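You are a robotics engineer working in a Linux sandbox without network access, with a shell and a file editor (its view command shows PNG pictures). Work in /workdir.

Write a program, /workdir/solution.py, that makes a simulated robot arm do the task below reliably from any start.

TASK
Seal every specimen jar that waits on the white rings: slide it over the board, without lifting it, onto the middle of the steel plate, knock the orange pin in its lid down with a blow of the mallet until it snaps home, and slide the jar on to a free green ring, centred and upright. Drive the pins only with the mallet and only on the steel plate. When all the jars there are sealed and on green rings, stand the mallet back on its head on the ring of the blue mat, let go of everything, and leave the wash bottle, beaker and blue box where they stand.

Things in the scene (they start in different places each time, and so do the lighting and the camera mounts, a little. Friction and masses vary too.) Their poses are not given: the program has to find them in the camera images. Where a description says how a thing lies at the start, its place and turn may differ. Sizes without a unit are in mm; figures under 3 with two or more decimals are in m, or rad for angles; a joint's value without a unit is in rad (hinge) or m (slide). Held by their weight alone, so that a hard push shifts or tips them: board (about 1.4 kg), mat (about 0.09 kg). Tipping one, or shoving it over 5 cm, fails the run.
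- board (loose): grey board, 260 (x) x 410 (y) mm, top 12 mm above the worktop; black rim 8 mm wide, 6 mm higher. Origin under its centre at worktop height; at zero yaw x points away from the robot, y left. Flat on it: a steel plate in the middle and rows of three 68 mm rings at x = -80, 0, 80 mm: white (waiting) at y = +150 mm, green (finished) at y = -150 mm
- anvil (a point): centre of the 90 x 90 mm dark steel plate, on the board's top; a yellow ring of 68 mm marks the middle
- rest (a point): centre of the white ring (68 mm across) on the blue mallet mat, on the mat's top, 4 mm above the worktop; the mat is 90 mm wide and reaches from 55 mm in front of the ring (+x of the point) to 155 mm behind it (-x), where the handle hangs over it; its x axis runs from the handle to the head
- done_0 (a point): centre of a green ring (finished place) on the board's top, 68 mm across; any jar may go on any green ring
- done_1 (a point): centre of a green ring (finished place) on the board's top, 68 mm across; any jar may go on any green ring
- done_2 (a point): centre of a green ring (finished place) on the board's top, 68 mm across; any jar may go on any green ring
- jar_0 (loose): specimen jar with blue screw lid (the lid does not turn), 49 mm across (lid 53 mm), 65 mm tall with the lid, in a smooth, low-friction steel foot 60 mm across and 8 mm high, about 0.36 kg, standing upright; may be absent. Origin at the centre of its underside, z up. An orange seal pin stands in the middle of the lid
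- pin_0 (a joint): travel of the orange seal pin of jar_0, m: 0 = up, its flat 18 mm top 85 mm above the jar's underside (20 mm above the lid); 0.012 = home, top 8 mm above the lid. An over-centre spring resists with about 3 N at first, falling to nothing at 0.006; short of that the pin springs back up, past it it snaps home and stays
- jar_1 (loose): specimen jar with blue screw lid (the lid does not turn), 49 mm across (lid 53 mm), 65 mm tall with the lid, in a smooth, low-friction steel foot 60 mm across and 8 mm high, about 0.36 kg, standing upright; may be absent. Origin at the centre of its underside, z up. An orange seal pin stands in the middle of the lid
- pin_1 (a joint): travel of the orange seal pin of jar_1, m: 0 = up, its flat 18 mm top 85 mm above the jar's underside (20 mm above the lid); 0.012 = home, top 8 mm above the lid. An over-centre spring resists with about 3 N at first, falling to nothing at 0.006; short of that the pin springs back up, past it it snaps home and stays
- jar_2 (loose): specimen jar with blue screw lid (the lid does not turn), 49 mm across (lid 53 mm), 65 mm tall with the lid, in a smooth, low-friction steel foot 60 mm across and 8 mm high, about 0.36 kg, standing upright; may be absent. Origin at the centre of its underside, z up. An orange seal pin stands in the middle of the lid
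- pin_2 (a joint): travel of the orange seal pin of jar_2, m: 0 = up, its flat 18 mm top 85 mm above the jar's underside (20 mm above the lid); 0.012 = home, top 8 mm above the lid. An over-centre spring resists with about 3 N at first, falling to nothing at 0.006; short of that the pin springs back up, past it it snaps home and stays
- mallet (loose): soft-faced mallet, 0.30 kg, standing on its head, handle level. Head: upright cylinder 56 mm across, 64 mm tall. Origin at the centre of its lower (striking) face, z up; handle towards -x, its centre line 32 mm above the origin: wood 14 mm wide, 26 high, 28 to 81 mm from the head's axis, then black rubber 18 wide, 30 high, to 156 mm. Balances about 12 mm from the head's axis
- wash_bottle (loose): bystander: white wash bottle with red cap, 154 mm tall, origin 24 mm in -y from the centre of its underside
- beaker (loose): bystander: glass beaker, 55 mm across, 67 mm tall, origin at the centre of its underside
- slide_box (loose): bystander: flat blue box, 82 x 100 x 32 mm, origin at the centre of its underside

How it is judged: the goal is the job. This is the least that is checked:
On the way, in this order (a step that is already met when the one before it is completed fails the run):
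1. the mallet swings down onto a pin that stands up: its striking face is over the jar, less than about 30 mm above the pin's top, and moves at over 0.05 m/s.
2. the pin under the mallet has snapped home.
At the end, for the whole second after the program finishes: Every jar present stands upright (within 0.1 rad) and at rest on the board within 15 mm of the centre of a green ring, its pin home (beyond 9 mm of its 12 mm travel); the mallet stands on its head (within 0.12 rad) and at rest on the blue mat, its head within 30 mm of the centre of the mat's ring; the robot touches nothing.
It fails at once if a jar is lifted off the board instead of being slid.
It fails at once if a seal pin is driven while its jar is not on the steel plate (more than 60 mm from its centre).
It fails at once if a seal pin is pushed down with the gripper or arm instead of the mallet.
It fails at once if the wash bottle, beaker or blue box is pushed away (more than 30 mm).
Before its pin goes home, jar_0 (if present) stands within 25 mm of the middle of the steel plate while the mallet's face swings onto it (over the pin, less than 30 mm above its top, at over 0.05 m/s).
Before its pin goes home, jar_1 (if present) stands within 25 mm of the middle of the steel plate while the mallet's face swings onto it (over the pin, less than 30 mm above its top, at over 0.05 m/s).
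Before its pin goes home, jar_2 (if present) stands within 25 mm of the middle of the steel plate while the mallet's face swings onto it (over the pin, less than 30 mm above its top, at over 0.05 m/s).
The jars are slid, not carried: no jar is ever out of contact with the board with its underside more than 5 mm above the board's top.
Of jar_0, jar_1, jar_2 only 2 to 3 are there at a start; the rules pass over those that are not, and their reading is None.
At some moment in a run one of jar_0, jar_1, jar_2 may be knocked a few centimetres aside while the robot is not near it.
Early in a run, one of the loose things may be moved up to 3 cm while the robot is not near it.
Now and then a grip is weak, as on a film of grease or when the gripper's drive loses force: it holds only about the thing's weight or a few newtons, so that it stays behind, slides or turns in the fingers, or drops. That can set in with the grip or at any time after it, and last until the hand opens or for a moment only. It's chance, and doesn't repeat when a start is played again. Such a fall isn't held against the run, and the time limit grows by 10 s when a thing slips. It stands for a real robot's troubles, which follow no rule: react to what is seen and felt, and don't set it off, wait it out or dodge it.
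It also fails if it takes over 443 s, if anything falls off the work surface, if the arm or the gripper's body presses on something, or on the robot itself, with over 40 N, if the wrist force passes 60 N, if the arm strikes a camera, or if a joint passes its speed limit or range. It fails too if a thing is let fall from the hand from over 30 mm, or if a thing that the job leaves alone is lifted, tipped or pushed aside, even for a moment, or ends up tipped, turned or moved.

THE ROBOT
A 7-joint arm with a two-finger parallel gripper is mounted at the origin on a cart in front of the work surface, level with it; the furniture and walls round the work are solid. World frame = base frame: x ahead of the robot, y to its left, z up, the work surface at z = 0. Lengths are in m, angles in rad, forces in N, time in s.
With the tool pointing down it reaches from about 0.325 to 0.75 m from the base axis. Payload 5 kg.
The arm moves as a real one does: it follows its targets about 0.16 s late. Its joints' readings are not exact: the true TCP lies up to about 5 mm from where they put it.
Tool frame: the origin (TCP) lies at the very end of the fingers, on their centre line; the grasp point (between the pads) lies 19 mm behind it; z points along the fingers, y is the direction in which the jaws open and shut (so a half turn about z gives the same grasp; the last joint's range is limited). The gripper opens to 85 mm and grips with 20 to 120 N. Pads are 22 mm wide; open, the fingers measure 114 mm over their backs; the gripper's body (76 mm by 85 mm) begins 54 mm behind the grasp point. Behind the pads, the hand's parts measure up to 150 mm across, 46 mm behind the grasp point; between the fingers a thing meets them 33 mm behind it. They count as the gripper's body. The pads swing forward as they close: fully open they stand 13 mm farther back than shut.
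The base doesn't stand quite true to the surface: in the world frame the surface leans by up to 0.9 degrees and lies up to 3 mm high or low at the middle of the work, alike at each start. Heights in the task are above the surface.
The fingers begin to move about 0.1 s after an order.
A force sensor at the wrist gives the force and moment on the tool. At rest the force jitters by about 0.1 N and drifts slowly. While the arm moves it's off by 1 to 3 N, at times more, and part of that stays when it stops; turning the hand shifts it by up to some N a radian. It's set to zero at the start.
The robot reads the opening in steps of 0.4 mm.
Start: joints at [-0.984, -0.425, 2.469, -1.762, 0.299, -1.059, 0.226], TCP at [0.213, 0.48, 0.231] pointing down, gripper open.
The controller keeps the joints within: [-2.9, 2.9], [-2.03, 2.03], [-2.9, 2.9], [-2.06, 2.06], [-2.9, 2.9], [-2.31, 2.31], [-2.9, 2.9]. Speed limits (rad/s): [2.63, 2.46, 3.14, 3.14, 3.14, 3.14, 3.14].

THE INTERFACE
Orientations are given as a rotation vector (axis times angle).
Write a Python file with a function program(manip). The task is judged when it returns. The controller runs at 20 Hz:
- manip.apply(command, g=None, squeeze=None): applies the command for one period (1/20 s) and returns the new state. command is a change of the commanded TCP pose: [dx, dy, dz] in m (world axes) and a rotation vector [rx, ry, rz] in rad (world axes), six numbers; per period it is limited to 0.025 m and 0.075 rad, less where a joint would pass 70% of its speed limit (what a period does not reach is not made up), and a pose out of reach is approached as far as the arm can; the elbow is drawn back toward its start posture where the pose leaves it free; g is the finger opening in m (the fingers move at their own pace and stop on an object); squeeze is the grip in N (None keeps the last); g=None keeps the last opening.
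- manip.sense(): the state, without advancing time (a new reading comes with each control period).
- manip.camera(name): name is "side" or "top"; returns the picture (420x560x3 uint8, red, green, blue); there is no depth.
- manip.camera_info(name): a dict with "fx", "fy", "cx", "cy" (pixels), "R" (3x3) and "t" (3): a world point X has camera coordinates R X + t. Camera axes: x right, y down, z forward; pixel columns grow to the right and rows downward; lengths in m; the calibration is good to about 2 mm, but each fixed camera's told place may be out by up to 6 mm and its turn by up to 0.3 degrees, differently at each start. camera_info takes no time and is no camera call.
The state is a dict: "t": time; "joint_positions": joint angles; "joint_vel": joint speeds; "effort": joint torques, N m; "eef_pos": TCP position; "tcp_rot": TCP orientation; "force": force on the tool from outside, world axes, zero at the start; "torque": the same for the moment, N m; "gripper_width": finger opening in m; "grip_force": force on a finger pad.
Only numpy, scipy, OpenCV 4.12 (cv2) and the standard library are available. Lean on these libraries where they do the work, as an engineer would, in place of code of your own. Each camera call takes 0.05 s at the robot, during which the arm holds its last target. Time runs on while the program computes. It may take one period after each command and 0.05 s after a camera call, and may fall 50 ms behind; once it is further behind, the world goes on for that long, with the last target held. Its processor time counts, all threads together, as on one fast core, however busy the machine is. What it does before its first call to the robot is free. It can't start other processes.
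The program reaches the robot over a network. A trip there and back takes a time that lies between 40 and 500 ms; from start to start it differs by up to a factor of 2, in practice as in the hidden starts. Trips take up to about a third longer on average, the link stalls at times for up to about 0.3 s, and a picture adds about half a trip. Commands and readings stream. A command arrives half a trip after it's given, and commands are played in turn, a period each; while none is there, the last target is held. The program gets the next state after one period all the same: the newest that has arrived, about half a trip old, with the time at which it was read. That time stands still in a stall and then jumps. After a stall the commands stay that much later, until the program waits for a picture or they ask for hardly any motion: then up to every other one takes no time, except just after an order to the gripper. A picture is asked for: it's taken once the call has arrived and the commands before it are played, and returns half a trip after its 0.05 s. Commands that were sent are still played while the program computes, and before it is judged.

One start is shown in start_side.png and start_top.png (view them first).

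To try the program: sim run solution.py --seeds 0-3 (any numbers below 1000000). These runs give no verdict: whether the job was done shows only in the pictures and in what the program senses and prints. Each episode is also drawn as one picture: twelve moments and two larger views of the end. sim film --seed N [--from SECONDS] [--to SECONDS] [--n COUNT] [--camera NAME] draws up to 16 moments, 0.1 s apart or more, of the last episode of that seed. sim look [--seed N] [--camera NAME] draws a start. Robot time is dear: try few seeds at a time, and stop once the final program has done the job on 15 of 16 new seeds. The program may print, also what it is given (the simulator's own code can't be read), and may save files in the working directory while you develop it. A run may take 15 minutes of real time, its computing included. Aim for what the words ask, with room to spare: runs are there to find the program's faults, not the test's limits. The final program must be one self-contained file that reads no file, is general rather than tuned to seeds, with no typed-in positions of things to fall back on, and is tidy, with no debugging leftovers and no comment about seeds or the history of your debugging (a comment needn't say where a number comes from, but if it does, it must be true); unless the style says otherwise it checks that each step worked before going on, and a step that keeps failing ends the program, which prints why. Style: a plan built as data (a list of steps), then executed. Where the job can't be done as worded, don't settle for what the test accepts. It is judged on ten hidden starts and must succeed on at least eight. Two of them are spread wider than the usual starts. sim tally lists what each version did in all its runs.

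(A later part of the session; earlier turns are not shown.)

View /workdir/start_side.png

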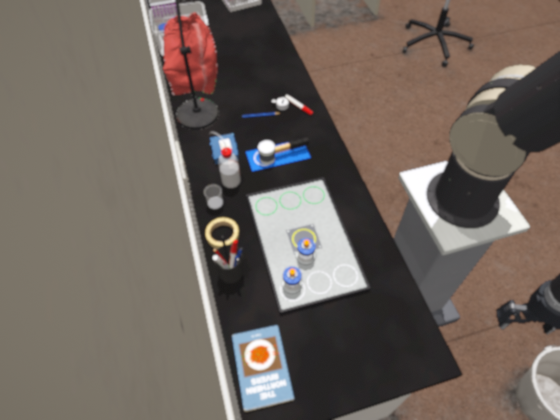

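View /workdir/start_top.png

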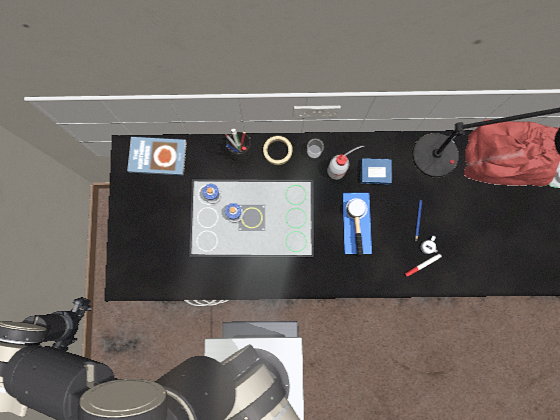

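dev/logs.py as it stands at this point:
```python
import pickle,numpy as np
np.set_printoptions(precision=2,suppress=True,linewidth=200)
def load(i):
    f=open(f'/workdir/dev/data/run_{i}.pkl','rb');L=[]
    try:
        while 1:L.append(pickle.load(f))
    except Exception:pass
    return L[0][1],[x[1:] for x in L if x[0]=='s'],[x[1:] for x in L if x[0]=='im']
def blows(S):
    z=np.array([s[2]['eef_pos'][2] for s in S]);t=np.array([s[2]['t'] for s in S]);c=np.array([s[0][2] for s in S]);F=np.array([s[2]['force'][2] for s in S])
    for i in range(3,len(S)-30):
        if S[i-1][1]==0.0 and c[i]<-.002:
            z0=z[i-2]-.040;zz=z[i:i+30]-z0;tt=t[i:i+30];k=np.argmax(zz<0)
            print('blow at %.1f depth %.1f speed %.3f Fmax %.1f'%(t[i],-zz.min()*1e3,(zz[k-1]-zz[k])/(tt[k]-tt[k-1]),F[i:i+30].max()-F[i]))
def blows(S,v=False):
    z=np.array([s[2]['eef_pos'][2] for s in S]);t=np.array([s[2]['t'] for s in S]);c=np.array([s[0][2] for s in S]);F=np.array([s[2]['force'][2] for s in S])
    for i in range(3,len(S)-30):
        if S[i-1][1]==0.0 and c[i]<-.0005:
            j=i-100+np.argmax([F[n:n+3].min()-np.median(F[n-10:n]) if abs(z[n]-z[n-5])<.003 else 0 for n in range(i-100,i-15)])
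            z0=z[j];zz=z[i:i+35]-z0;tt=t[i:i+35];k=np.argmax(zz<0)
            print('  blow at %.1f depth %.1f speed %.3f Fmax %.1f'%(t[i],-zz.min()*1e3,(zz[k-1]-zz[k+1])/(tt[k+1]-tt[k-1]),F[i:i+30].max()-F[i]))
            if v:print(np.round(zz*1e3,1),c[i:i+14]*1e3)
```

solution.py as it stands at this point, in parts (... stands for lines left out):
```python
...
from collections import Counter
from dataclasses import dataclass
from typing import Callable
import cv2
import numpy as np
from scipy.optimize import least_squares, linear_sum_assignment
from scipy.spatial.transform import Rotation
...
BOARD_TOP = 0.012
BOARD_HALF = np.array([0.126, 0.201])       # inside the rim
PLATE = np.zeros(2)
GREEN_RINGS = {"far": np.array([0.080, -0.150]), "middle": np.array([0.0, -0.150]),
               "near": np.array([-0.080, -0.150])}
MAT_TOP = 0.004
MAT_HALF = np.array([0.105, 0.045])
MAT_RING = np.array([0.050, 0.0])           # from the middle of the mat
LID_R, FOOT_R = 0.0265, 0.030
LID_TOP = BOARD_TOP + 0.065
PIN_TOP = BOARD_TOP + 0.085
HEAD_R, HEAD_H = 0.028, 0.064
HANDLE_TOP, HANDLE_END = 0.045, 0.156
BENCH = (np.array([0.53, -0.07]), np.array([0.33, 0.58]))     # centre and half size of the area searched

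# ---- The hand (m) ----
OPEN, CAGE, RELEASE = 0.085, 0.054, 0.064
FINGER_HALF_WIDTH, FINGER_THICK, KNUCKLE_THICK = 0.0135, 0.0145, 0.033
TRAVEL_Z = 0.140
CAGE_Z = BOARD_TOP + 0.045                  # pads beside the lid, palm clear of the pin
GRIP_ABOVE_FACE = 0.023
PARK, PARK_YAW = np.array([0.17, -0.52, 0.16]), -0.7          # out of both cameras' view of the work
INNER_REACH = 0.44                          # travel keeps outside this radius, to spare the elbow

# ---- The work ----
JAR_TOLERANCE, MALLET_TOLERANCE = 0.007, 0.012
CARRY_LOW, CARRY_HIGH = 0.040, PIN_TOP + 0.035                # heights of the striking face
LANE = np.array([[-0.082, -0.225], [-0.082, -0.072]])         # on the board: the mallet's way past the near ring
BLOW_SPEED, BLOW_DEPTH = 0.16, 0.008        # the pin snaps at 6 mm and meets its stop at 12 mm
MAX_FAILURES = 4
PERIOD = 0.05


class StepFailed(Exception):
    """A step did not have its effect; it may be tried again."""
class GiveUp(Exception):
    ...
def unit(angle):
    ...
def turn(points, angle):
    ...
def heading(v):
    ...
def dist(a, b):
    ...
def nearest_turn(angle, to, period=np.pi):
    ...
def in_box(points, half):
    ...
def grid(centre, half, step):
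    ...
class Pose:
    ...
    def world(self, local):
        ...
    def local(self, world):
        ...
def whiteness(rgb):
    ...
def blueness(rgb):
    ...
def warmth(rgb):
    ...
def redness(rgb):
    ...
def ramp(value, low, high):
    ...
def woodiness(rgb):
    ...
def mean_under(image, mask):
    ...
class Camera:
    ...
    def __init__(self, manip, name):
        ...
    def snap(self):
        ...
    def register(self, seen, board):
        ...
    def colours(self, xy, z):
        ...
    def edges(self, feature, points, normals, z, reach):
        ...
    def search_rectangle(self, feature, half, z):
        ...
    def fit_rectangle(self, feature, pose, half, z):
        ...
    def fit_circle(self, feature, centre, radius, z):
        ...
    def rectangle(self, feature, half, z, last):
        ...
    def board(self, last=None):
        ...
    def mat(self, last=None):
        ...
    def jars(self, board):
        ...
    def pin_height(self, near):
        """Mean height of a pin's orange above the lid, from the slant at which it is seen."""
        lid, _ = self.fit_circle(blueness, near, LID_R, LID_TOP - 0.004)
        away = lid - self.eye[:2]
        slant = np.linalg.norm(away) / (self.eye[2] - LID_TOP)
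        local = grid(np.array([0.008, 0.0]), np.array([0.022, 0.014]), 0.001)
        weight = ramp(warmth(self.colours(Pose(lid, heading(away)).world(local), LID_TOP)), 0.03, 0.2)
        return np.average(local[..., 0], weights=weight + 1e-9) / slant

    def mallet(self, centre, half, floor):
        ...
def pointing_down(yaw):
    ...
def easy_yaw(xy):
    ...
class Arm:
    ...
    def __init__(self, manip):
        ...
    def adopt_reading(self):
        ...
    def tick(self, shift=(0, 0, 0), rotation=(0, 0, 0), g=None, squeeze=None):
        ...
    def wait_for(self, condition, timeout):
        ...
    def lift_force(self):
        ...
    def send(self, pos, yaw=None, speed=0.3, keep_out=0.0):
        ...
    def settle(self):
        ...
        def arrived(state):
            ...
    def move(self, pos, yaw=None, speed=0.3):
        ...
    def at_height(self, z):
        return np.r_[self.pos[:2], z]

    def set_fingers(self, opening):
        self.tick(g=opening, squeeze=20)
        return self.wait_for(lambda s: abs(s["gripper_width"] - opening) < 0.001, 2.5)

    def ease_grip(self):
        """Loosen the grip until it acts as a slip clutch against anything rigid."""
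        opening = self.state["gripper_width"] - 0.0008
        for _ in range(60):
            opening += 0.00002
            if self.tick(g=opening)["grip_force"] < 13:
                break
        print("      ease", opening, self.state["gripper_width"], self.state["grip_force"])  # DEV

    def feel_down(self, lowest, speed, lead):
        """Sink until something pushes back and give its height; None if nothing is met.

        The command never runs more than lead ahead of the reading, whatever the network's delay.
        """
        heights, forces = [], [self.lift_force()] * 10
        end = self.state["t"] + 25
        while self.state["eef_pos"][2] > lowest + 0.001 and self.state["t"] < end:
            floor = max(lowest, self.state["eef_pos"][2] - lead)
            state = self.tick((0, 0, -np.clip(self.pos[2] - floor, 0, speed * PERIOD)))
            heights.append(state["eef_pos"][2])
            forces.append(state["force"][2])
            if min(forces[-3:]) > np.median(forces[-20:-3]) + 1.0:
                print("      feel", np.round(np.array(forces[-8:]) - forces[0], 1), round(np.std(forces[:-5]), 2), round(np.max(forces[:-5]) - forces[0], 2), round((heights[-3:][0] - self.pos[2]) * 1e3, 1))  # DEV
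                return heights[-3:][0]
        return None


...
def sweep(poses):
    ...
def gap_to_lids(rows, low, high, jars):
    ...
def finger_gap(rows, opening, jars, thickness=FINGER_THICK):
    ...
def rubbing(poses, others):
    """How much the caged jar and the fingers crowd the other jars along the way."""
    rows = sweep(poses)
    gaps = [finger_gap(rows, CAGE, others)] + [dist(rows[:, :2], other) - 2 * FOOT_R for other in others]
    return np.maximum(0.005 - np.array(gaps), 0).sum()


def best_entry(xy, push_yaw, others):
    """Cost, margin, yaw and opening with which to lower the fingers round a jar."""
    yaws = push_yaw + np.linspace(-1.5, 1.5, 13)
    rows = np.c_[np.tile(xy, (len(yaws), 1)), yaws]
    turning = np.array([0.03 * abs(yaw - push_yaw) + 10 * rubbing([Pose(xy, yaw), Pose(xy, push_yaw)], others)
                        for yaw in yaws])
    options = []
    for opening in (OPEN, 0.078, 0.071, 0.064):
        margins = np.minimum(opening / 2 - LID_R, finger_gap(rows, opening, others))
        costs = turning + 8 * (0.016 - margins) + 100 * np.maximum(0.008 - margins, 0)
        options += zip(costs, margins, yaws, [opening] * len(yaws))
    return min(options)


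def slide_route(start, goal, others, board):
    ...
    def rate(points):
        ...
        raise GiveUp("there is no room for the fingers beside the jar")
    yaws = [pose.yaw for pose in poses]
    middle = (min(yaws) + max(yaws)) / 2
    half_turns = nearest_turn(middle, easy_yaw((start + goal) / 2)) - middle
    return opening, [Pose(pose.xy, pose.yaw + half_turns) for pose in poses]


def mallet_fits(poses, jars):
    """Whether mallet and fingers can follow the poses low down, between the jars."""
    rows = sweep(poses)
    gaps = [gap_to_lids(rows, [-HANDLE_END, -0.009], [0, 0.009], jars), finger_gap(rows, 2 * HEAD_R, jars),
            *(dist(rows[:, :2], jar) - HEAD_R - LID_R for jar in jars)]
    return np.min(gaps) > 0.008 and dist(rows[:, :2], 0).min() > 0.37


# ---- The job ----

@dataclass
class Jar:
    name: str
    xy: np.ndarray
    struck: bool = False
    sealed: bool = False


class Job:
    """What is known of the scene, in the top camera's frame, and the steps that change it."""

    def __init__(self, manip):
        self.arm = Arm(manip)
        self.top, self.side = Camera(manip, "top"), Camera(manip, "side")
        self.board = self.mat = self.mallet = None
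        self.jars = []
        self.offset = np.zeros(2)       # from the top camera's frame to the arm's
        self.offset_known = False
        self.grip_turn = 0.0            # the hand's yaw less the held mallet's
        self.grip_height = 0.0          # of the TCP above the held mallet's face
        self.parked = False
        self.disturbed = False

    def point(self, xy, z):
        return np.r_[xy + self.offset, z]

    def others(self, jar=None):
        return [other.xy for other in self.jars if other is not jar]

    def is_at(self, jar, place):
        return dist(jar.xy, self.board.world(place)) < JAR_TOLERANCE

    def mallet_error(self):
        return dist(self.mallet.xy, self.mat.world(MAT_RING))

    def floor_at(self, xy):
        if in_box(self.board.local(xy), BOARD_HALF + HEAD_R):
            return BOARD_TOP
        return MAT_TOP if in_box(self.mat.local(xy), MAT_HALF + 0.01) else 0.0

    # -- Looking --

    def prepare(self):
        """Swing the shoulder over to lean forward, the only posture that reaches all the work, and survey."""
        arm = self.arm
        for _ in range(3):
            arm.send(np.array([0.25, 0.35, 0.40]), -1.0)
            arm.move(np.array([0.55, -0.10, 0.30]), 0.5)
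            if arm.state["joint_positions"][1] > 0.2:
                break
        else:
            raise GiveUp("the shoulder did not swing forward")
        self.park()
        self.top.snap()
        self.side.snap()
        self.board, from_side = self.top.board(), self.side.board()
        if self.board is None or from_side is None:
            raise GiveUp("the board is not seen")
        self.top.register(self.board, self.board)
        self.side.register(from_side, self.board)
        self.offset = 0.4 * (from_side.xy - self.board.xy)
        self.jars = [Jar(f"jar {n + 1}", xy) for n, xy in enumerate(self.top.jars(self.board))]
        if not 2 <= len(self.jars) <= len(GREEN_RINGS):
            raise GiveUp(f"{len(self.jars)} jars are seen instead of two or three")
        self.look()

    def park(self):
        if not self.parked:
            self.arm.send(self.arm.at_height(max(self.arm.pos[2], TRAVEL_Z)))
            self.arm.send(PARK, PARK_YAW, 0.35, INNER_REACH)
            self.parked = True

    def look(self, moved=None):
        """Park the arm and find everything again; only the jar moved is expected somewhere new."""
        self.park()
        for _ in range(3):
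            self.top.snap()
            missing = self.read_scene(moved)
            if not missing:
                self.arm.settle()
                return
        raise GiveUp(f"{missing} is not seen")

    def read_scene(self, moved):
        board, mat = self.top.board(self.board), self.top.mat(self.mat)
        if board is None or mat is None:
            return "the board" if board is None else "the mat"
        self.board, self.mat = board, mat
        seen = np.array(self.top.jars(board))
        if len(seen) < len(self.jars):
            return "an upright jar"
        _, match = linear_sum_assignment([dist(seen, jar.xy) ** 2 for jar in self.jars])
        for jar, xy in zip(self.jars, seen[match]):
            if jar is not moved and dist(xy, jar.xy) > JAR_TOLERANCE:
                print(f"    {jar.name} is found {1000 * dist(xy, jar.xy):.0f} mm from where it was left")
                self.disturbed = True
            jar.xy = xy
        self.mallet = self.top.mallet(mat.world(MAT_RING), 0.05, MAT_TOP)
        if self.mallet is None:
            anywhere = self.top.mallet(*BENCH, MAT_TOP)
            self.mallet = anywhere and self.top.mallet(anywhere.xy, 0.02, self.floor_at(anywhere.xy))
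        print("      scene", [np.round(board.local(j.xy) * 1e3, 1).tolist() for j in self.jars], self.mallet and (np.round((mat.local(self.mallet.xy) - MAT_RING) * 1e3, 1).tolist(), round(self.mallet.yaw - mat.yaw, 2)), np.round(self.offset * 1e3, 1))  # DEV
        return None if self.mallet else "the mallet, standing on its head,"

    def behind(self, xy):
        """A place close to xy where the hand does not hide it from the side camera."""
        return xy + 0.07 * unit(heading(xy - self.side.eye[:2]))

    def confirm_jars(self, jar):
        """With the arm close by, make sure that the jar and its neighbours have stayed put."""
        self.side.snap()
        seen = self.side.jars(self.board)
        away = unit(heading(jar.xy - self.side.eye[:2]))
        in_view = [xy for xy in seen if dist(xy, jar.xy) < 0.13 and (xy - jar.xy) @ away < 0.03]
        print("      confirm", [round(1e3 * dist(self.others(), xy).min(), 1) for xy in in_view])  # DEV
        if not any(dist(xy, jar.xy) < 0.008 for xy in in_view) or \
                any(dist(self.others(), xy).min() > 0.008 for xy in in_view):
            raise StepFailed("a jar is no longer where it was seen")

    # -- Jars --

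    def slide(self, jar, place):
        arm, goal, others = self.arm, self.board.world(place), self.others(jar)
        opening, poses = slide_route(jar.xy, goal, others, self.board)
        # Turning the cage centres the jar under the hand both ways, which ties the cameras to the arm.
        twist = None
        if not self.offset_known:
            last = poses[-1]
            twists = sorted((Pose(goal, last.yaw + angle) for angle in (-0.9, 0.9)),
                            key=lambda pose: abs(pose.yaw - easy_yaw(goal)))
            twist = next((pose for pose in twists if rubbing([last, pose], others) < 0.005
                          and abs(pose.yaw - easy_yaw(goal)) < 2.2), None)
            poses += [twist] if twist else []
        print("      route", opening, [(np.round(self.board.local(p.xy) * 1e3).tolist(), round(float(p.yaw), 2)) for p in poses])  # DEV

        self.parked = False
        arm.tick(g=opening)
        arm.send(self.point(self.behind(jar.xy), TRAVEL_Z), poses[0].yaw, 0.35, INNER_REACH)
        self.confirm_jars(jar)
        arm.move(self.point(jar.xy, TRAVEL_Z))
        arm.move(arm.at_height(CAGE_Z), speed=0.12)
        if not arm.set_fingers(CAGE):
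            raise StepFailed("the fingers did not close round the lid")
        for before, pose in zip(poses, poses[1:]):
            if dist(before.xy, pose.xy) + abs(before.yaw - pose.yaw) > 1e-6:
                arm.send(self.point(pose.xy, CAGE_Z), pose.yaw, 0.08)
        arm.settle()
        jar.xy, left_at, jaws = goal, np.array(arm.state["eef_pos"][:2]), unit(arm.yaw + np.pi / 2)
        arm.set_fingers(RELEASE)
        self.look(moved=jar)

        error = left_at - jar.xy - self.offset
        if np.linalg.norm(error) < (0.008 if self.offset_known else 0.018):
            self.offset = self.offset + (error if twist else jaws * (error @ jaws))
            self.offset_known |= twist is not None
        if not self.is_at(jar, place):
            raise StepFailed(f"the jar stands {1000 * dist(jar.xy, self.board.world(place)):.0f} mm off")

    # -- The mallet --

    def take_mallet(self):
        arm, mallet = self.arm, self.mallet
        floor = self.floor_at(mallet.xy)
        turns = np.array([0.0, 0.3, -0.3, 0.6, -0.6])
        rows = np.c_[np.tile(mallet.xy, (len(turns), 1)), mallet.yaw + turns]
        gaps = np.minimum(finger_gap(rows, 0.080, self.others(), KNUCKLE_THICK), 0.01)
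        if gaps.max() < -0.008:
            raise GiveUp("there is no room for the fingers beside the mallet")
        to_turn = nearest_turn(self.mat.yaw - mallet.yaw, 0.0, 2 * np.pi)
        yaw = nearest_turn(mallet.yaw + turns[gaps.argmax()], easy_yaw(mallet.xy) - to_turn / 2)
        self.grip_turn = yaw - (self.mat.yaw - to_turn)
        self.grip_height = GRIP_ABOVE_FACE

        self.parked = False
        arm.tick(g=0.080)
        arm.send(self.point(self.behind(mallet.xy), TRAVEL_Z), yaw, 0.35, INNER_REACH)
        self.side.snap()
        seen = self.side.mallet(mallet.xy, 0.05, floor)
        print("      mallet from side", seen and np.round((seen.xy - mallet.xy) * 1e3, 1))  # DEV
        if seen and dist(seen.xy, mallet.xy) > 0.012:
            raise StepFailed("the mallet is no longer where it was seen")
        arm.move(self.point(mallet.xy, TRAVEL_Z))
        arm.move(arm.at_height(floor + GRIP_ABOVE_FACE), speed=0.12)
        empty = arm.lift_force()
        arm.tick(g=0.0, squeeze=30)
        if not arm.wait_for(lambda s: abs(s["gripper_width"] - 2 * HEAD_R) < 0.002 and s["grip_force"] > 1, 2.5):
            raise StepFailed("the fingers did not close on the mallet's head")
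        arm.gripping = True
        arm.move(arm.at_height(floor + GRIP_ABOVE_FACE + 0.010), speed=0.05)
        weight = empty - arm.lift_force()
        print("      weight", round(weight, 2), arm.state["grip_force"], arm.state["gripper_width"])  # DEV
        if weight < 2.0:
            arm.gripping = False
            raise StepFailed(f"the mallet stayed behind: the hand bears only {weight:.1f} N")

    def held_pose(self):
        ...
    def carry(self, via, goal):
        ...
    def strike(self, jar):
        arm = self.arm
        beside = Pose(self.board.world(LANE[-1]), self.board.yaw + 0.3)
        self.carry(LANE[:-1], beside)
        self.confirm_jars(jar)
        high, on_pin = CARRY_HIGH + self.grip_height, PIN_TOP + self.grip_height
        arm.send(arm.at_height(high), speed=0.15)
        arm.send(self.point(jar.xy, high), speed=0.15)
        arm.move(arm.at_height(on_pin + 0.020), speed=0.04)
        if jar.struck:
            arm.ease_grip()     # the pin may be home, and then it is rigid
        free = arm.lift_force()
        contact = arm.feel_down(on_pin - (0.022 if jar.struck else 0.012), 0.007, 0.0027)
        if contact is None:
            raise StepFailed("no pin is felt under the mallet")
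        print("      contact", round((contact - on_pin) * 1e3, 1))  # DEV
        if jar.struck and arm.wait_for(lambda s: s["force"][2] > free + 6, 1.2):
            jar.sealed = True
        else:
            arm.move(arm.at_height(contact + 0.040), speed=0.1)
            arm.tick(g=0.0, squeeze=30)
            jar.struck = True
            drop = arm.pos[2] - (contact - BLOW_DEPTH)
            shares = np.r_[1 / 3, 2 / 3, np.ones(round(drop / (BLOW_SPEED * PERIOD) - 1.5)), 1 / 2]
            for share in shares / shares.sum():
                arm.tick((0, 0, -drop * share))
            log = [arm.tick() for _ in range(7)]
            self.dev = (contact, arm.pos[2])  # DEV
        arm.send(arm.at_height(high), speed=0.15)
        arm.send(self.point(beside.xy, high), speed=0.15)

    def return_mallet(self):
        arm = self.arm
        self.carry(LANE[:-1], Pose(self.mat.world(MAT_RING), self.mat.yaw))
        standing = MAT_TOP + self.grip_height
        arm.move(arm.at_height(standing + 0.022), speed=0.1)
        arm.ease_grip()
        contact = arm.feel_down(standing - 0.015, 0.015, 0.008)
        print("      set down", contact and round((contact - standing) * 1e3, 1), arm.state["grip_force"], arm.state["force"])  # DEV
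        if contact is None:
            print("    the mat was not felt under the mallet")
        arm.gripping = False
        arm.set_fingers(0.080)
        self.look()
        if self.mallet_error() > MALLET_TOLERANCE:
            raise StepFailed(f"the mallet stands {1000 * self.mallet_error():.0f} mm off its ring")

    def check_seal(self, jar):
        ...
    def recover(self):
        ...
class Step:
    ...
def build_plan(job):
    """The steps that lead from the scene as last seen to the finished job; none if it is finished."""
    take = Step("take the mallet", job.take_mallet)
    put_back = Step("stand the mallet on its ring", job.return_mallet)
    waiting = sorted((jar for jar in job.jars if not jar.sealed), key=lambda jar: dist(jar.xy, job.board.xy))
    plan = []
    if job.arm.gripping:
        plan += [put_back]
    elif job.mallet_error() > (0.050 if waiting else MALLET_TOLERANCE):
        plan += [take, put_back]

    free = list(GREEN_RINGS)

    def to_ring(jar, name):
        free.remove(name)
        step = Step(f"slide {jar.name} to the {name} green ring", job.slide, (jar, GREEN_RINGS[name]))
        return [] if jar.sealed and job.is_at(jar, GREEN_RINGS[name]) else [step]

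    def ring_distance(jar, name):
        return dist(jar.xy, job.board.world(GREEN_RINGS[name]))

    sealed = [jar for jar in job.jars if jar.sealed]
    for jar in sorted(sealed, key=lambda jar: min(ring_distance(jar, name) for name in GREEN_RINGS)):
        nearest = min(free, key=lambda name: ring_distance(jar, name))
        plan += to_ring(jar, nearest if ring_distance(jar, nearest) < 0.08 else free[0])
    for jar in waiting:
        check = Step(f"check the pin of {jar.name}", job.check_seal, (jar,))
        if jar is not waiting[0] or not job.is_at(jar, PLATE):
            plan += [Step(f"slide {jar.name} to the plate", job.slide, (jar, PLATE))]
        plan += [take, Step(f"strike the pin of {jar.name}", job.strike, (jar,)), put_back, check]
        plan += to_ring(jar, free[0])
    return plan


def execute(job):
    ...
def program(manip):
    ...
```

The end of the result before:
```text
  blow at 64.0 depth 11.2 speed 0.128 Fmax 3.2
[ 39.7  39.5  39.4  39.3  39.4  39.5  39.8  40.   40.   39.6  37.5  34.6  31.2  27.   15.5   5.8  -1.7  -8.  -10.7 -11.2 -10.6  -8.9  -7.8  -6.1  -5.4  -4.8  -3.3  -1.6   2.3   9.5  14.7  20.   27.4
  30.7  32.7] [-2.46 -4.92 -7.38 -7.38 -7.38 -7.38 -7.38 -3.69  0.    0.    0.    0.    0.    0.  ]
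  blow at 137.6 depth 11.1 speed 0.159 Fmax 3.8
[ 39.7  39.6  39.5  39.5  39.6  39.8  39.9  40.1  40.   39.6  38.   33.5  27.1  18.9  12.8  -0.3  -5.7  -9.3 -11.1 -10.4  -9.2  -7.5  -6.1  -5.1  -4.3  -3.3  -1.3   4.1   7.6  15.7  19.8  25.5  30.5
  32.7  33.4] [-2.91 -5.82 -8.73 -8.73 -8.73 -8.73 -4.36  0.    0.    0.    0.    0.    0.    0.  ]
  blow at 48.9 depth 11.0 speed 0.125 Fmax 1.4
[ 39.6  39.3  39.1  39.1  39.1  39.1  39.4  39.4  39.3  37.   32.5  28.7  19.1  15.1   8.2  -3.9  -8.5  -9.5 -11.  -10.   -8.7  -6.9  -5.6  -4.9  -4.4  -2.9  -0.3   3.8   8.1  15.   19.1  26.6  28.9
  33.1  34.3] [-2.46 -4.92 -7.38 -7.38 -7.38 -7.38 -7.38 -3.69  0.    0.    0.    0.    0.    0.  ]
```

```bash
cd /workdir; python3 - <<'E'
s=open('solution.py').read()
def rep(a,b):
    global s
    assert s.count(a)==1,(s.count(a),a)
    s=s.replace(a,b)
def between(a,b,new):
    global s
    i=s.index(a);j=s.index(b,i);s=s[:i]+new+s[j:]
rep("OPEN, CAGE, RELEASE = 0.085, 0.054, 0.064","OPEN, WIDE, RELEASE, CAGE = 0.085, 0.080, 0.066, 0.054        # openings")
rep("BLOW_SPEED, BLOW_DEPTH = 0.16, 0.008        # the pin snaps at 6 mm and meets its stop at 12 mm",
"""BLOW_HEIGHT = 0.040
BLOW_DEPTH = 0.0062     # the arm swings about 3 mm further: past the snap at 6 mm, short of the stop at 12 mm
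BLOW_PROFILE = np.array([2, 4, 6, 6, 6, 6, 6, 3]) / 39        # share of the stroke in each period
SQUEEZE, EASED_SQUEEZE = 30.0, 9.0          # N""")
between("    def ease_grip","    def feel_down",'''    def ease_grip(self):
        """Loosen the grip until it acts as a slip clutch against anything rigid."""
        opening = self.state["gripper_width"] - 0.0002
        for _ in range(4):
            excess = self.state["grip_force"] - EASED_SQUEEZE
            if excess < 4:
                break
            opening += excess / PAD_STIFFNESS
            self.tick(g=opening)
            self.wait_for(lambda s: False, 1.0)
            print("      ease", opening, self.state["gripper_width"], self.state["grip_force"])  # DEV

''')
rep("TRAVEL_Z = 0.140","PAD_STIFFNESS = 32e3                        # N of grip for each m of opening\nTRAVEL_Z = 0.140")
rep('''    rows = sweep(poses)
    gaps = [finger_gap(rows, CAGE, others)] +''','''    rows = sweep(poses)
    gaps = [finger_gap(rows, RELEASE, others)] +''')
rep('''"""How much the caged jar and the fingers crowd the other jars along the way."""''','''"""How much the moving jar and the fingers crowd the other jars along the way."""''')
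rep("np.maximum(0.005 - np.array(gaps), 0)","np.maximum(0.004 - np.array(gaps), 0)")
rep("(OPEN, 0.078, 0.071, 0.064)","(OPEN, 0.078, 0.072, RELEASE)")
rep("0.03 * abs(yaw - push_yaw) + 10","0.02 * (yaw != push_yaw) + 0.02 * abs(yaw - push_yaw) + 10")
rep('''    turning = np.array([0.02 * (yaw != push_yaw) + 0.02 * abs(yaw - push_yaw) + 10 * rubbing([Pose(xy, yaw), Pose(xy, push_yaw)], others)
                        for yaw in yaws])''','''    turning = 0.04 * np.sqrt(np.abs(yaws - push_yaw)) \\
        + [10 * rubbing([Pose(xy, yaw), Pose(xy, push_yaw)], others) for yaw in yaws]''')
rep("def mallet_fits(",'''def gauging_spot(jars, board):
    """Room, jar and hand poses for closing on one jar from two sides, a quarter turn apart."""
    options = []
    for jar in jars:
        others = [other.xy for other in jars if other is not jar]
        to_rim = (BOARD_HALF - np.abs(board.local(jar.xy))).min() - FOOT_R
        for yaw in easy_yaw(jar.xy) + np.linspace(-2.2, 0.7, 12):
            poses = [Pose(jar.xy, yaw), Pose(jar.xy, yaw + np.pi / 2)]
            gaps = finger_gap(sweep(poses), OPEN, others)
            options.append((min(gaps[0] - 0.008, gaps.min(), to_rim - 0.008, 0.01), jar, poses))
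    return max(options, key=lambda o: o[0] - 0.01 * dist(o[1].xy, board.xy) - 0.001 * abs(o[2][0].yaw))


def mallet_fits(''')
between("    def slide(self","    # -- The mallet --",'''    def enter(self, jar, yaw, opening):
        """Lower the open fingers round the jar's lid."""
        self.parked = False
        self.arm.tick(g=opening)
        self.arm.send(self.point(self.behind(jar.xy), TRAVEL_Z), yaw, 0.35, INNER_REACH)
        self.confirm_jars(jar)
        self.arm.move(self.point(jar.xy, TRAVEL_Z))
        self.arm.move(self.arm.at_height(CAGE_Z), speed=0.12)

    def cage(self):
        if not self.arm.set_fingers(CAGE):
            raise StepFailed("the fingers did not close round the lid")

    def turn_hand(self, yaw, opening):
        """Turn with the fingers clear of the lid; touching it, they would drag the jar sideways."""
        self.arm.set_fingers(min(opening, max(RELEASE, self.arm.state["gripper_width"])))
        self.arm.move(self.arm.pos, yaw)

    def leave(self, jar):
        """Let go and look; gives how far the jar is seen from where the hand had it."""
        jar.xy = left_at = self.arm.state["eef_pos"][:2] - self.offset
        self.arm.set_fingers(RELEASE)
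        self.look(moved=jar)
        return jar.xy - left_at

    def gauge(self, jar, poses):
        """Centre a jar under the hand from two sides: where it is then seen ties the cameras to the arm."""
        self.enter(jar, poses[0].yaw, OPEN)
        self.cage()
        self.turn_hand(poses[1].yaw, OPEN)
        self.cage()
        error = self.leave(jar)
        if np.linalg.norm(error) > 0.018:
            raise StepFailed("the jar is not where the hand left it")
        self.offset = self.offset - error
        self.gauged = True

    def slide(self, jar, place):
        arm = self.arm
        opening, poses = slide_route(jar.xy, self.board.world(place), self.others(jar), self.board)
        print("      route", opening, [(np.round(self.board.local(p.xy) * 1e3).tolist(), round(float(p.yaw), 2)) for p in poses])  # DEV
        self.enter(jar, poses[0].yaw, opening)
        for leg_end in poses[2::2]:
            if abs(leg_end.yaw - arm.yaw) > 0.01:
                self.turn_hand(leg_end.yaw, RELEASE)
            self.cage()
            arm.move(self.point(leg_end.xy, CAGE_Z), speed=0.08)
        jaws = unit(arm.yaw + np.pi / 2)
        error = self.leave(jar)
        if np.linalg.norm(error) < 0.015:
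            self.offset = self.offset - 0.6 * jaws * (error @ jaws)
        if not self.is_at(jar, place):
            raise StepFailed(f"the jar stands {1000 * dist(jar.xy, self.board.world(place)):.0f} mm off")

''')
rep('self.arm.set_fingers(min(opening, max(RELEASE, self.arm.state["gripper_width"])))','self.arm.set_fingers(opening)')
rep("self.offset_known = False","self.gauged = False")
s=s.replace("finger_gap(rows, 0.080,","finger_gap(rows, WIDE,").replace("g=0.080","g=WIDE").replace("set_fingers(0.080)","set_fingers(WIDE)").replace("squeeze=30","squeeze=SQUEEZE")
between("            arm.move(arm.at_height(contact + 0.040)","        arm.send(arm.at_height(high), speed=0.15)\n        arm.send(self.point(beside",'''            arm.move(arm.at_height(contact + BLOW_HEIGHT), speed=0.1)
            arm.tick(g=0.0, squeeze=SQUEEZE)
            jar.struck = True
            for share in np.r_[BLOW_PROFILE, np.zeros(6)]:
                arm.tick((0, 0, -share * (BLOW_HEIGHT + BLOW_DEPTH)))
''')
rep('''
    free = list(GREEN_RINGS)
''','''    if waiting and not job.gauged:
        room, jar, poses = gauging_spot(job.jars, job.board)
        if room > 0:
            plan += [Step(f"gauge the cameras on {jar.name}", job.gauge, (jar, poses))]

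    free = list(GREEN_RINGS)
''')
rep("if jar is not waiting[0] or not job.is_at(jar, PLATE):","if plan or not job.is_at(jar, PLATE):")
rep("local = grid(np.array([0.008, 0.0]), np.array([0.022, 0.014]), 0.001)","local = grid(np.array([0.005, 0.0]), np.array([0.020, 0.013]), 0.001)")
open('solution.py','w').write(s)
E
cat > dev/go.sh <<'E'
cd /workdir; cat solution.py dev/wrap.py > dev/devsol.py; sim run dev/devsol.py --seeds $1 | sed 's/np.float64//g' | tee dev/last_$1.txt
cd dev; python3 - <<F
from logs import *
import re
for i in re.findall(r'id (\d+)',open('last_$1.txt').read()):
    _,S,I=load(i);print(i);blows(S);Q=np.array([s[2]['joint_positions'] for s in S[250:]]);print('  ',Q.min(0),Q.max(0))
F
E
bash dev/go.sh 2-5
```

```text
seed 2: ran (180.71 s, 3.14 s of it while the program computed)
  peaks (forces smoothed over 0.04 s; joint_speed as a share of its limit): {'wrist_N': 27.46, 'joint_speed': 0.64}
  printed:
    id 16458937
          scene [[11.2, 49.1], [58.5, 148.0]] ([5.3, -5.3], (-0.05)) [2.5 4. ]
     12.2 s: gauge the cameras on jar 1
          confirm [(3.8), (2.2)]
          scene [[18.5, 51.0], [58.6, 148.0]] ([5.3, -5.3], (-0.05)) [2.5 4. ]
     29.9 s: slide jar 1 to the plate
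          route 0.085 [([19.0, 51.0], -0.22), ([19.0, 51.0], -0.22), ([0.0, 0.0], -0.22)]
          confirm [(3.8), (1.6)]
          scene [[0.5, 1.2], [58.6, 148.0]] ([5.3, -5.2], (-0.05)) [-4.6  1.1]
     44.1 s: take the mallet
          mallet from side [1.2 2.2]
          weight 3.05 32.3068106174469 0.055188
     52.0 s: strike the pin of jar 1
          carry 1
          confirm [(0.3)]
          feel [-0.3 -0.5 -0.3  0.  -0.1  2.6  2.7  2.7] 0.15 0.24 2.8
          contact 2.4
     66.4 s: stand the mallet on its ring
          carry 1
          ease 0.05571771084341407 0.055566000000000004 8.813236355781555
          feel [-0.1 -0.4 -0.3 -0.3 -0.1 25.8 24.9 25.6] 0.23 0.43 8.4
          set down -0.3 10.65161146223545 [-6.49514232  5.2369478  22.83511003]
        jar 2 is found 30 mm from where it was left
          scene [[0.5, 1.2], [40.9, 171.7]] ([-0.3, 1.9], (0.01)) [-4.7  0.6]
     78.3 s: check the pin of jar 1
          pins [(7.6), (13.4)]
     78.3 s: slide jar 1 to the far green ring
          route 0.085 [([1.0, 1.0], 0.61), ([1.0, 1.0], 0.61), ([80.0, -150.0], 0.61)]
          confirm [(0.3)]
          scene [[79.9, -149.5], [41.0, 171.6]] ([-0.3, 1.9], (0.01)) [-4.7  0.6]
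     94.2 s: slide jar 2 to the plate
          route 0.085 [([41.0, 172.0], -0.11), ([41.0, 172.0], -0.11), ([0.0, 0.0], -0.11)]
          confirm [(4.8)]
          scene [[79.9, -149.3], [-0.0, 0.5]] ([-0.3, 1.9], (0.01)) [-4.5  0.4]
    111.0 s: take the mallet
          mallet from side [1.4 2.4]
          weight -0.83 7.541263327002525 0.055566000000000004
        failed: the mallet stayed behind: the hand bears only -0.8 N
          scene [[79.9, -149.3], [-0.0, 0.4]] ([0.6, 3.9], (0.04)) [-4.5  0.5]
    123.5 s: take the mallet
          mallet from side [ 3.3 12.5]
        failed: the mallet is no longer where it was seen
          scene [[79.9, -149.3], [0.0, 0.4]] ([0.5, 3.9], (0.04)) [-4.5  0.5]
    129.2 s: take the mallet
          mallet from side [1.5 2.4]
          weight 3.23 32.30496168136597 0.055188
    137.3 s: strike the pin of jar 2
          carry 1
          confirm [(0.5)]
          feel [ 0.2  0.3  0.2 -0.2 -0.   3.   2.8  2.8] 0.21 0.68 3.0
          contact 2.5
    152.0 s: stand the mallet on its ring
          carry 1
          ease 0.05571706487807632 0.055566000000000004 8.702861219644547
          feel [ 0.  -0.1  0.3  0.7  0.4 25.8 25.7 26.7] 0.17 0.57 8.4
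          set down -0.3 10.804050341248512 [-5.53479481  4.77771097 23.65784152]
          scene [[80.0, -149.3], [0.1, 0.4]] ([-0.8, 1.5], (0.0)) [-4.5  0.5]
    163.8 s: check the pin of jar 2
          pins [(4.9), (7.7)]
    163.8 s: slide jar 2 to the middle green ring
          route 0.085 [([0.0, 0.0], 0.13), ([0.0, 0.0], 0.13), ([-0.0, -150.0], 0.13)]
          confirm [(0.4)]
          scene [[80.0, -149.3], [-0.4, -149.6]] ([-0.8, 1.5], (0.0)) [-4.5  0.5]
    Done at 179.1 s: 2 jars sealed and on green rings
seed 3: ran (231.11 s, 3.25 s of it while the program computed)
  peaks (forces smoothed over 0.04 s; joint_speed as a share of its limit): {'wrist_N': 28.39, 'joint_speed': 0.63}
  printed:
    id 16442618
          scene [[21.5, 63.6], [-51.5, 119.9], [78.4, 149.1]] ([-6.2, 2.4], (-0.01)) [1.1 2.5]
     11.6 s: gauge the cameras on jar 1
          confirm [(0.4), (0.7), (1.1)]
          scene [[21.0, 56.9], [-51.4, 119.9], [78.4, 149.1]] ([-6.2, 2.3], (-0.01)) [1.1 2.5]
     28.6 s: slide jar 1 to the plate
          route 0.085 [([21.0, 57.0], -0.33), ([21.0, 57.0], -0.33), ([0.0, 0.0], -0.33)]
          confirm [(0.4), (0.6), (1.1)]
        jar 2 is found 53 mm from where it was left
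          scene [[0.8, 1.0], [-68.1, 170.6], [78.4, 149.2]] ([-6.2, 2.4], (-0.01)) [1.5 9.5]
     42.8 s: take the mallet
          mallet from side [1.4 8.8]
          weight 2.99 32.300673723220825 0.055188
     50.3 s: strike the pin of jar 1
          carry 1
          confirm [(1.7)]
          feel [ 0.4  0.2 -0.1  0.2  0.2  3.1  2.9  2.9] 0.23 0.5 3.0
          contact 3.9
     65.0 s: stand the mallet on its ring
          carry 1
          ease 0.055717713190346956 0.055566000000000004 8.941036462783813
          feel [ 0.1 -0.2 -0.1 -0.   0.  26.3 24.5 25.3] 0.22 0.55 8.2
          set down 0.2 11.213492006063461 [-5.16240065  5.28924445 22.15541946]
          scene [[0.8, 1.0], [-68.0, 170.6], [78.6, 149.2]] ([0.4, 1.9], (0.01)) [1.4 9.2]
     77.6 s: check the pin of jar 1
          pins [(7.5), (16.8), (16.6)]
     77.6 s: slide jar 1 to the far green ring
          route 0.085 [([1.0, 1.0], 0.51), ([1.0, 1.0], 0.51), ([80.0, -150.0], 0.51)]
          confirm [(0.9)]
          scene [[80.2, -147.9], [-68.0, 170.7], [78.5, 149.2]] ([0.3, 1.8], (0.01)) [1.4 9.2]
     93.7 s: slide jar 3 to the plate
          route 0.085 [([78.0, 149.0], -0.46), ([78.0, 149.0], -0.46), ([0.0, 0.0], -0.46)]
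          confirm [(0.3)]
          scene [[80.2, -147.9], [-67.9, 170.7], [0.9, 0.1]] ([0.4, 1.9], (0.01)) [1.8 8.5]
    110.7 s: take the mallet
          mallet from side [1.3 8. ]
          weight 2.73 32.303102016448975 0.055188
    118.9 s: strike the pin of jar 3
          carry 1
          confirm [(1.5)]
          feel [-0.4 -0.4 -0.3 -0.3 -0.   2.6  2.6  2.7] 0.21 0.2 2.9
          contact 3.8
    133.6 s: stand the mallet on its ring
          carry 1
          ease 0.055717885187000035 0.055566000000000004 8.762359321117401
          feel [ 0.2  0.2  0.2  0.4  0.3 17.  26.  26.6] 0.15 0.42 8.3
          set down 0.3 11.12586960196495 [-4.77010768  5.22736296 23.49712114]
          scene [[80.2, -147.8], [-68.1, 170.6], [0.9, 0.1]] ([-0.2, 0.8], (0.0)) [1.8 8.5]
    146.1 s: check the pin of jar 3
          pins [(3.9), (17.0), (7.4)]
    146.1 s: slide jar 3 to the middle green ring
          route 0.085 [([1.0, 0.0], 0.02), ([1.0, 0.0], 0.02), ([0.0, -150.0], 0.02)]
          confirm [(0.6)]
          scene [[80.2, -147.8], [-68.1, 170.7], [0.2, -148.9]] ([-0.2, 0.8], (0.0)) [1.8 8.5]
    161.5 s: slide jar 2 to the plate
          route 0.085 [([-68.0, 171.0], 0.4), ([-68.0, 171.0], 0.4), ([0.0, 0.0], 0.4)]
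          confirm [(0.9)]
          scene [[80.2, -147.9], [0.8, 0.0], [0.1, -148.7]] ([-0.2, 0.8], (0.0)) [1.8 8.2]
    178.8 s: take the mallet
          mallet from side [1.7 8.5]
          weight 2.98 32.30335056781769 0.055188
    186.3 s: strike the pin of jar 2
          carry 2
          confirm [(2.0)]
          feel [-0.3 -0.4 -0.6 -0.4 -0.7  3.   2.6  2.5] 0.17 0.22 2.9
          contact 3.9
    201.1 s: stand the mallet on its ring
          carry 2
          ease 0.05571771168160439 0.055566000000000004 8.76867726445198
          feel [-0.3 -0.1 -0.5 -0.5 -0.4 25.9 25.6 27.6] 0.16 0.34 8.5
          set down -0.2 11.406517624855042 [-3.92061724  5.30190319 24.37336048]
          scene [[80.2, -147.8], [0.7, 0.0], [0.3, -148.8]] ([-0.1, 1.5], (0.01)) [1.6 8.8]
    214.0 s: check the pin of jar 2
          pins [(4.1), (7.6), (3.2)]
    214.0 s: slide jar 2 to the near green ring
          route 0.085 [([1.0, 0.0], -0.47), ([1.0, 0.0], -0.47), ([-80.0, -150.0], -0.47)]
          confirm [(1.0)]
          scene [[80.2, -147.8], [-79.3, -148.9], [0.1, -148.7]] ([-0.1, 1.5], (0.0)) [1.6 8.8]
    Done at 229.6 s: 3 jars sealed and on green rings
seed 4: ran (233.39 s, 3.32 s of it while the program computed)
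  peaks (forces smoothed over 0.04 s; joint_speed as a share of its limit): {'wrist_N': 30.01, 'joint_speed': 0.65}
  printed:
    id 16080330
          scene [[-6.3, 31.0], [76.9, 78.2], [-2.4, 132.7]] ([-9.9, -0.7], (-0.03)) [3.6 0.6]
     12.7 s: gauge the cameras on jar 1
          confirm [(1.7), (1.3), (0.7)]
          scene [[-10.0, 29.0], [76.9, 78.1], [-2.4, 132.7]] ([-9.8, -0.8], (-0.03)) [3.6 0.6]
     31.0 s: slide jar 1 to the plate
          route 0.085 [([-10.0, 29.0], 0.54), ([-10.0, 29.0], 0.54), ([0.0, 0.0], 0.54)]
          confirm [(1.6), (1.3), (0.6)]
          scene [[-0.2, 1.6], [76.8, 78.2], [-2.4, 132.7]] ([-9.8, -0.7], (-0.03)) [6.9 3.3]
     45.2 s: take the mallet
          mallet from side [3.5 0.5]
          weight 2.61 32.30978071689606 0.055188
     53.6 s: strike the pin of jar 1
          carry 1
          confirm [(1.8), (0.4)]
          feel [0.5 0.4 0.5 0.  0.6 3.  2.5 2.3] 0.2 0.63 2.9
          contact 3.6
     68.0 s: stand the mallet on its ring
          carry 1
          ease 0.05571701430726052 0.055566000000000004 8.419605195522308
          feel [-0.3 -0.2 -0.6 -0.5 -0.1 23.5 23.5 22.7] 0.22 0.46 8.5
          set down -0.2 10.09615771472454 [-4.28231341  5.48353465 20.03549646]
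          scene [[-0.3, 1.7], [76.9, 78.2], [-2.4, 132.7]] ([0.7, 3.3], (-0.0)) [7.4 2.5]
     80.3 s: check the pin of jar 1
          pins [(7.7), (15.8), (16.0)]
     80.3 s: slide jar 1 to the far green ring
          route 0.085 [([-0.0, 2.0], 0.7), ([-0.0, 2.0], 0.7), ([80.0, -150.0], 0.7)]
          confirm [(1.1), (1.6)]
          scene [[79.0, -148.7], [76.9, 78.2], [-2.3, 132.7]] ([0.7, 3.4], (0.0)) [7.4 2.5]
     97.2 s: slide jar 2 to the plate
          route 0.085 [([77.0, 78.0], -0.57), ([77.0, 78.0], -0.57), ([0.0, 0.0], -0.57)]
          confirm [(1.2), (2.4)]
          scene [[78.9, -148.6], [0.2, 0.4], [-2.4, 132.7]] ([0.7, 3.3], (-0.0)) [8.  1.8]
    113.6 s: take the mallet
          mallet from side [2.  0.7]
          weight 2.92 32.31071591377258 0.055188
    122.0 s: strike the pin of jar 2
          carry 1
          confirm [(0.7)]
          feel [ 0.1  0.3 -0.   0.2  0.2  2.9  2.9  2.7] 0.13 0.4 2.8
          contact 3.6
    136.2 s: stand the mallet on its ring
          carry 1
          ease 0.055717359082877636 0.055566000000000004 8.404389023780823
          feel [-0.1  0.2  0.3  0.2  0.3 22.2 22.8 23.4] 0.23 0.61 8.3
          set down -1.3 10.370526909828186 [-3.59892554  6.19039271 20.53743772]
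          scene [[78.9, -148.6], [0.2, 0.4], [-2.4, 132.7]] ([-1.1, 2.0], (0.01)) [7.9 1.7]
    148.6 s: check the pin of jar 2
          pins [(3.8), (7.6), (15.9)]
    148.6 s: slide jar 2 to the middle green ring
          route 0.085 [([0.0, 0.0], 0.21), ([0.0, 0.0], 0.21), ([0.0, -150.0], 0.21)]
          confirm [(1.3)]
          scene [[79.0, -148.6], [-0.5, -148.6], [-2.5, 132.7]] ([-1.0, 2.0], (0.01)) [7.9 1.7]
    164.7 s: slide jar 3 to the plate
          route 0.085 [([-2.0, 133.0], 0.23), ([-2.0, 133.0], 0.23), ([0.0, 0.0], 0.23)]
          confirm [(2.1)]
          scene [[78.9, -148.6], [-0.6, -148.7], [0.0, -0.5]] ([-1.0, 2.0], (0.01)) [8.1 1. ]
    181.2 s: take the mallet
          mallet from side [2.4 1.2]
          weight 3.35 32.311931848526 0.055188
    189.3 s: strike the pin of jar 3
          carry 1
          confirm [(0.3)]
          feel [-0.2 -0.2  0.1 -0.   0.3  3.2  2.9  2.9] 0.17 0.32 2.8
          contact 3.5
    203.5 s: stand the mallet on its ring
          carry 1
          ease 0.05571702799770236 0.055566000000000004 8.412436991930008
          feel [ 1.   1.   0.8  0.2  0.4 24.1 24.2 23.9] 0.29 1.0 8.4
          set down -0.4 10.17258770763874 [-3.8319052   6.22789619 20.62767393]
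          scene [[78.9, -148.6], [-0.6, -148.7], [-0.0, -0.4]] ([-0.1, 2.4], (0.02)) [8.  1.5]
    215.4 s: check the pin of jar 3
          pins [(3.7), (3.5), (7.6)]
    215.4 s: slide jar 3 to the near green ring
          route 0.085 [([-0.0, -0.0], -0.28), ([-0.0, -0.0], -0.28), ([-80.0, -150.0], -0.28)]
          confirm [(0.9)]
          scene [[79.0, -148.6], [-0.5, -148.7], [-79.6, -148.4]] ([-0.2, 2.6], (0.02)) [8.  1.5]
    Done at 231.8 s: 3 jars sealed and on green rings
seed 5: ran (264.43 s, 4.15 s of it while the program computed)
  peaks (forces smoothed over 0.04 s; joint_speed as a share of its limit): {'wrist_N': 29.52, 'joint_speed': 0.66}
  printed:
    id 16399412
          scene [[-6.3, 132.8], [-32.4, 45.0], [84.9, 154.5]] ([7.2, -7.1], (-0.19)) [1.6 1.4]
     11.6 s: gauge the cameras on jar 2
          confirm [(1.9), (1.6)]
          scene [[-6.3, 132.8], [-33.6, 44.2], [84.9, 154.4]] ([7.2, -7.0], (-0.19)) [1.6 1.4]
     28.9 s: slide jar 2 to the plate
          route 0.085 [([-34.0, 44.0], 0.69), ([-34.0, 44.0], 0.69), ([0.0, 0.0], 0.69)]
          confirm [(1.9), (1.4)]
          scene [[-6.3, 132.9], [-0.6, 0.9], [84.9, 154.5]] ([7.1, -7.0], (-0.19)) [2.8 2.5]
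     41.9 s: take the mallet
          mallet from side [ 2.4 -0.6]
          weight -0.4 6.4366912096738815 0.055566000000000004
        failed: the mallet stayed behind: the hand bears only -0.4 N
          scene [[-6.3, 132.8], [-0.6, 0.9], [84.8, 154.5]] ([7.7, -6.3], (-0.17)) [2.9 2.3]
     53.2 s: take the mallet
          mallet from side [ 2.9 -0.1]
          weight 3.19 32.28295862674713 0.055188
     60.9 s: strike the pin of jar 2
          carry 1
          confirm [(39.8), (1.2)]
        failed: a jar is no longer where it was seen
     64.0 s: stand the mallet on its ring
          carry 1
          ease 0.0557167757024169 0.055566000000000004 10.287165641784668
          feel [-0.4 -0.4 -0.4 -0.2 -0.2 24.8 25.4 24.7] 0.28 0.98 7.5
          set down 0.2 12.281402796506882 [-3.21174553  4.00779548 21.80264171]
        jar 1 is found 38 mm from where it was left
          scene [[8.0, 97.9], [-0.6, 0.9], [85.0, 154.4]] ([0.5, 2.3], (0.01)) [2.9 2.3]
     75.6 s: slide jar 2 to the plate
          route 0.085 [([-1.0, 1.0], 0.63), ([-1.0, 1.0], 0.63), ([0.0, 0.0], 0.63)]
          confirm [(2.3), (1.1)]
          scene [[7.9, 98.0], [-0.7, 1.0], [84.8, 154.5]] ([0.4, 2.3], (0.0)) [2.9 2.3]
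     87.2 s: take the mallet
          mallet from side [ 2.8 -0.1]
          weight 3.04 32.289501428604126 0.055188
     94.9 s: strike the pin of jar 2
          carry 1
          confirm [(2.7), (1.1)]
          feel [ 0.2  0.2  0.2 -0.1  0.1  3.1  3.1  3.2] 0.14 0.34 2.9
          contact 3.6
    109.4 s: stand the mallet on its ring
          carry 1
          ease 0.05571851192983985 0.055566000000000004 9.952964186668396
          feel [-0.3  0.2  0.   0.1  0.3 27.5 26.  27. ] 0.14 0.45 7.5
          set down 0.2 12.504098117351532 [-4.25712714  4.74975932 23.95406474]
          scene [[8.0, 97.9], [-0.6, 0.9], [84.8, 154.4]] ([-0.0, 2.2], (0.01)) [2.8 2.4]
    121.2 s: check the pin of jar 2
          pins [(14.3), (7.7), (15.5)]
    121.2 s: slide jar 2 to the far green ring
          route 0.085 [([-1.0, 1.0], 0.53), ([-1.0, 1.0], 0.53), ([80.0, -150.0], 0.53)]
          confirm [(0.8), (2.4)]
          scene [[8.0, 98.0], [78.9, -148.5], [84.8, 154.5]] ([-0.1, 2.2], (0.01)) [2.8 2.4]
    136.4 s: slide jar 1 to the plate
          route 0.085 [([8.0, 98.0], -0.04), ([8.0, 98.0], -0.04), ([0.0, 0.0], -0.04)]
          confirm [(3.4), (2.1)]
          scene [[0.8, -0.2], [78.8, -148.6], [84.8, 154.5]] ([-0.1, 2.3], (0.01)) [3.4 1.5]
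    150.4 s: take the mallet
          mallet from side [ 2.9 -0.3]
          weight 2.92 32.297834157943726 0.055188
    157.9 s: strike the pin of jar 1
          carry 1
          confirm [(0.9)]
          feel [0.3 0.3 0.2 0.1 0.2 2.8 3.  3.1] 0.22 0.67 3.0
          contact 3.7
    171.8 s: stand the mallet on its ring
          carry 1
          ease 0.0557184357662797 0.055566000000000004 9.536903947591782
          feel [-0.1 -0.3 -0.3 -0.4 -0.5 26.6 24.1 27. ] 0.18 0.34 7.9
          set down -0.1 12.666531354188919 [-3.30966553  4.86368997 24.39510874]
          scene [[0.7, -0.3], [78.8, -148.6], [85.0, 154.4]] ([-0.1, 1.7], (0.01)) [3.4 1.8]
    183.9 s: check the pin of jar 1
          pins [(8.2), (-3.3), (15.3)]
    183.9 s: slide jar 1 to the middle green ring
          route 0.085 [([1.0, -0.0], 0.03), ([1.0, -0.0], 0.03), ([-0.0, -150.0], 0.03)]
          confirm [(1.1)]
          scene [[0.3, -148.8], [78.9, -148.5], [84.8, 154.5]] ([0.0, 1.7], (0.01)) [3.4 1.8]
    198.7 s: slide jar 3 to the plate
          route 0.085 [([85.0, 155.0], -0.47), ([85.0, 155.0], -0.47), ([0.0, 0.0], -0.47)]
          confirm [(2.8)]
          scene [[0.3, -148.8], [78.8, -148.6], [-0.7, 0.4]] ([-0.0, 1.7], (0.01)) [3.4 1.3]
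    215.1 s: take the mallet
          mallet from side [ 2.8 -0.9]
          weight 3.23 32.29601204395294 0.055188
    222.4 s: strike the pin of jar 3
          carry 2
          confirm [(1.2)]
          feel [-0.   0.   0.2 -0.3 -0.3  2.7  2.6  2.6] 0.17 0.28 2.9
          contact 3.7
    236.4 s: stand the mallet on its ring
          carry 2
          ease 0.05571853618147969 0.055566000000000004 9.483382254838943
          feel [-0.1 -0.  -0.4 -0.3 -0.3 16.2 26.6 24.4] 0.19 0.29 7.6
          set down 0.3 12.179372906684875 [-2.76514791  3.87763992 21.57451956]
          scene [[0.4, -148.8], [78.9, -148.6], [-0.7, 0.4]] ([-0.1, 1.5], (0.01)) [3.6 1.6]
    248.3 s: check the pin of jar 3
          pins [(1.6), (-3.3), (7.4)]
    248.3 s: slide jar 3 to the near green ring
          route 0.085 [([-1.0, 0.0], -0.45), ([-1.0, 0.0], -0.45), ([-80.0, -150.0], -0.45)]
          confirm [(1.0)]
          scene [[0.3, -148.8], [78.8, -148.6], [-79.7, -148.7]] ([-0.2, 1.5], (0.01)) [3.6 1.6]
    Done at 262.9 s: 3 jars sealed and on green rings
seed 2 drawn, picture: /workdir/pics/film_26_2.png
seed 3 drawn, picture: /workdir/pics/film_26_3.png
seed 4 drawn, picture: /workdir/pics/film_26_4.png
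seed 5 drawn, picture: /workdir/pics/film_26_5.png
4 run
16458937
  blow at 64.1 depth 9.0 speed 0.092 Fmax 1.5
  blow at 149.7 depth 9.1 speed 0.083 Fmax 1.4
   [-1.97  0.28  0.14 -2.06 -0.96 -1.35 -0.73] [-0.02  0.92  1.39 -1.63 -0.08 -0.57  1.23]
16442618
  blow at 62.7 depth 9.6 speed 0.098 Fmax 1.6
  blow at 131.2 depth 9.4 speed 0.070 Fmax 1.1
  blow at 198.8 depth 9.5 speed 0.106 Fmax 2.0
   [-1.96  0.28  0.15 -2.06 -0.96 -1.43 -0.41] [ 0.23  0.97  1.37 -1.47 -0.07 -0.57  2.32]
16080330
  blow at 65.6 depth 9.8 speed 0.116 Fmax 1.8
  blow at 133.9 depth 9.7 speed 0.128 Fmax 2.8
  blow at 201.2 depth 9.6 speed 0.123 Fmax 2.9
   [-1.87  0.28  0.13 -2.06 -0.86 -1.28 -1.01] [ 0.03  0.86  1.27 -1.66 -0.07 -0.61  1.67]
16399412
  blow at 107.0 depth 9.6 speed 0.091 Fmax 1.0
  blow at 169.6 depth 9.3 speed 0.099 Fmax 1.6
  blow at 234.1 depth 9.4 speed 0.103 Fmax 2.0
   [-2.    0.29  0.09 -2.06 -0.97 -1.52 -1.63] [-0.18  1.02  1.32 -1.29 -0.05 -0.61  1.52]
```

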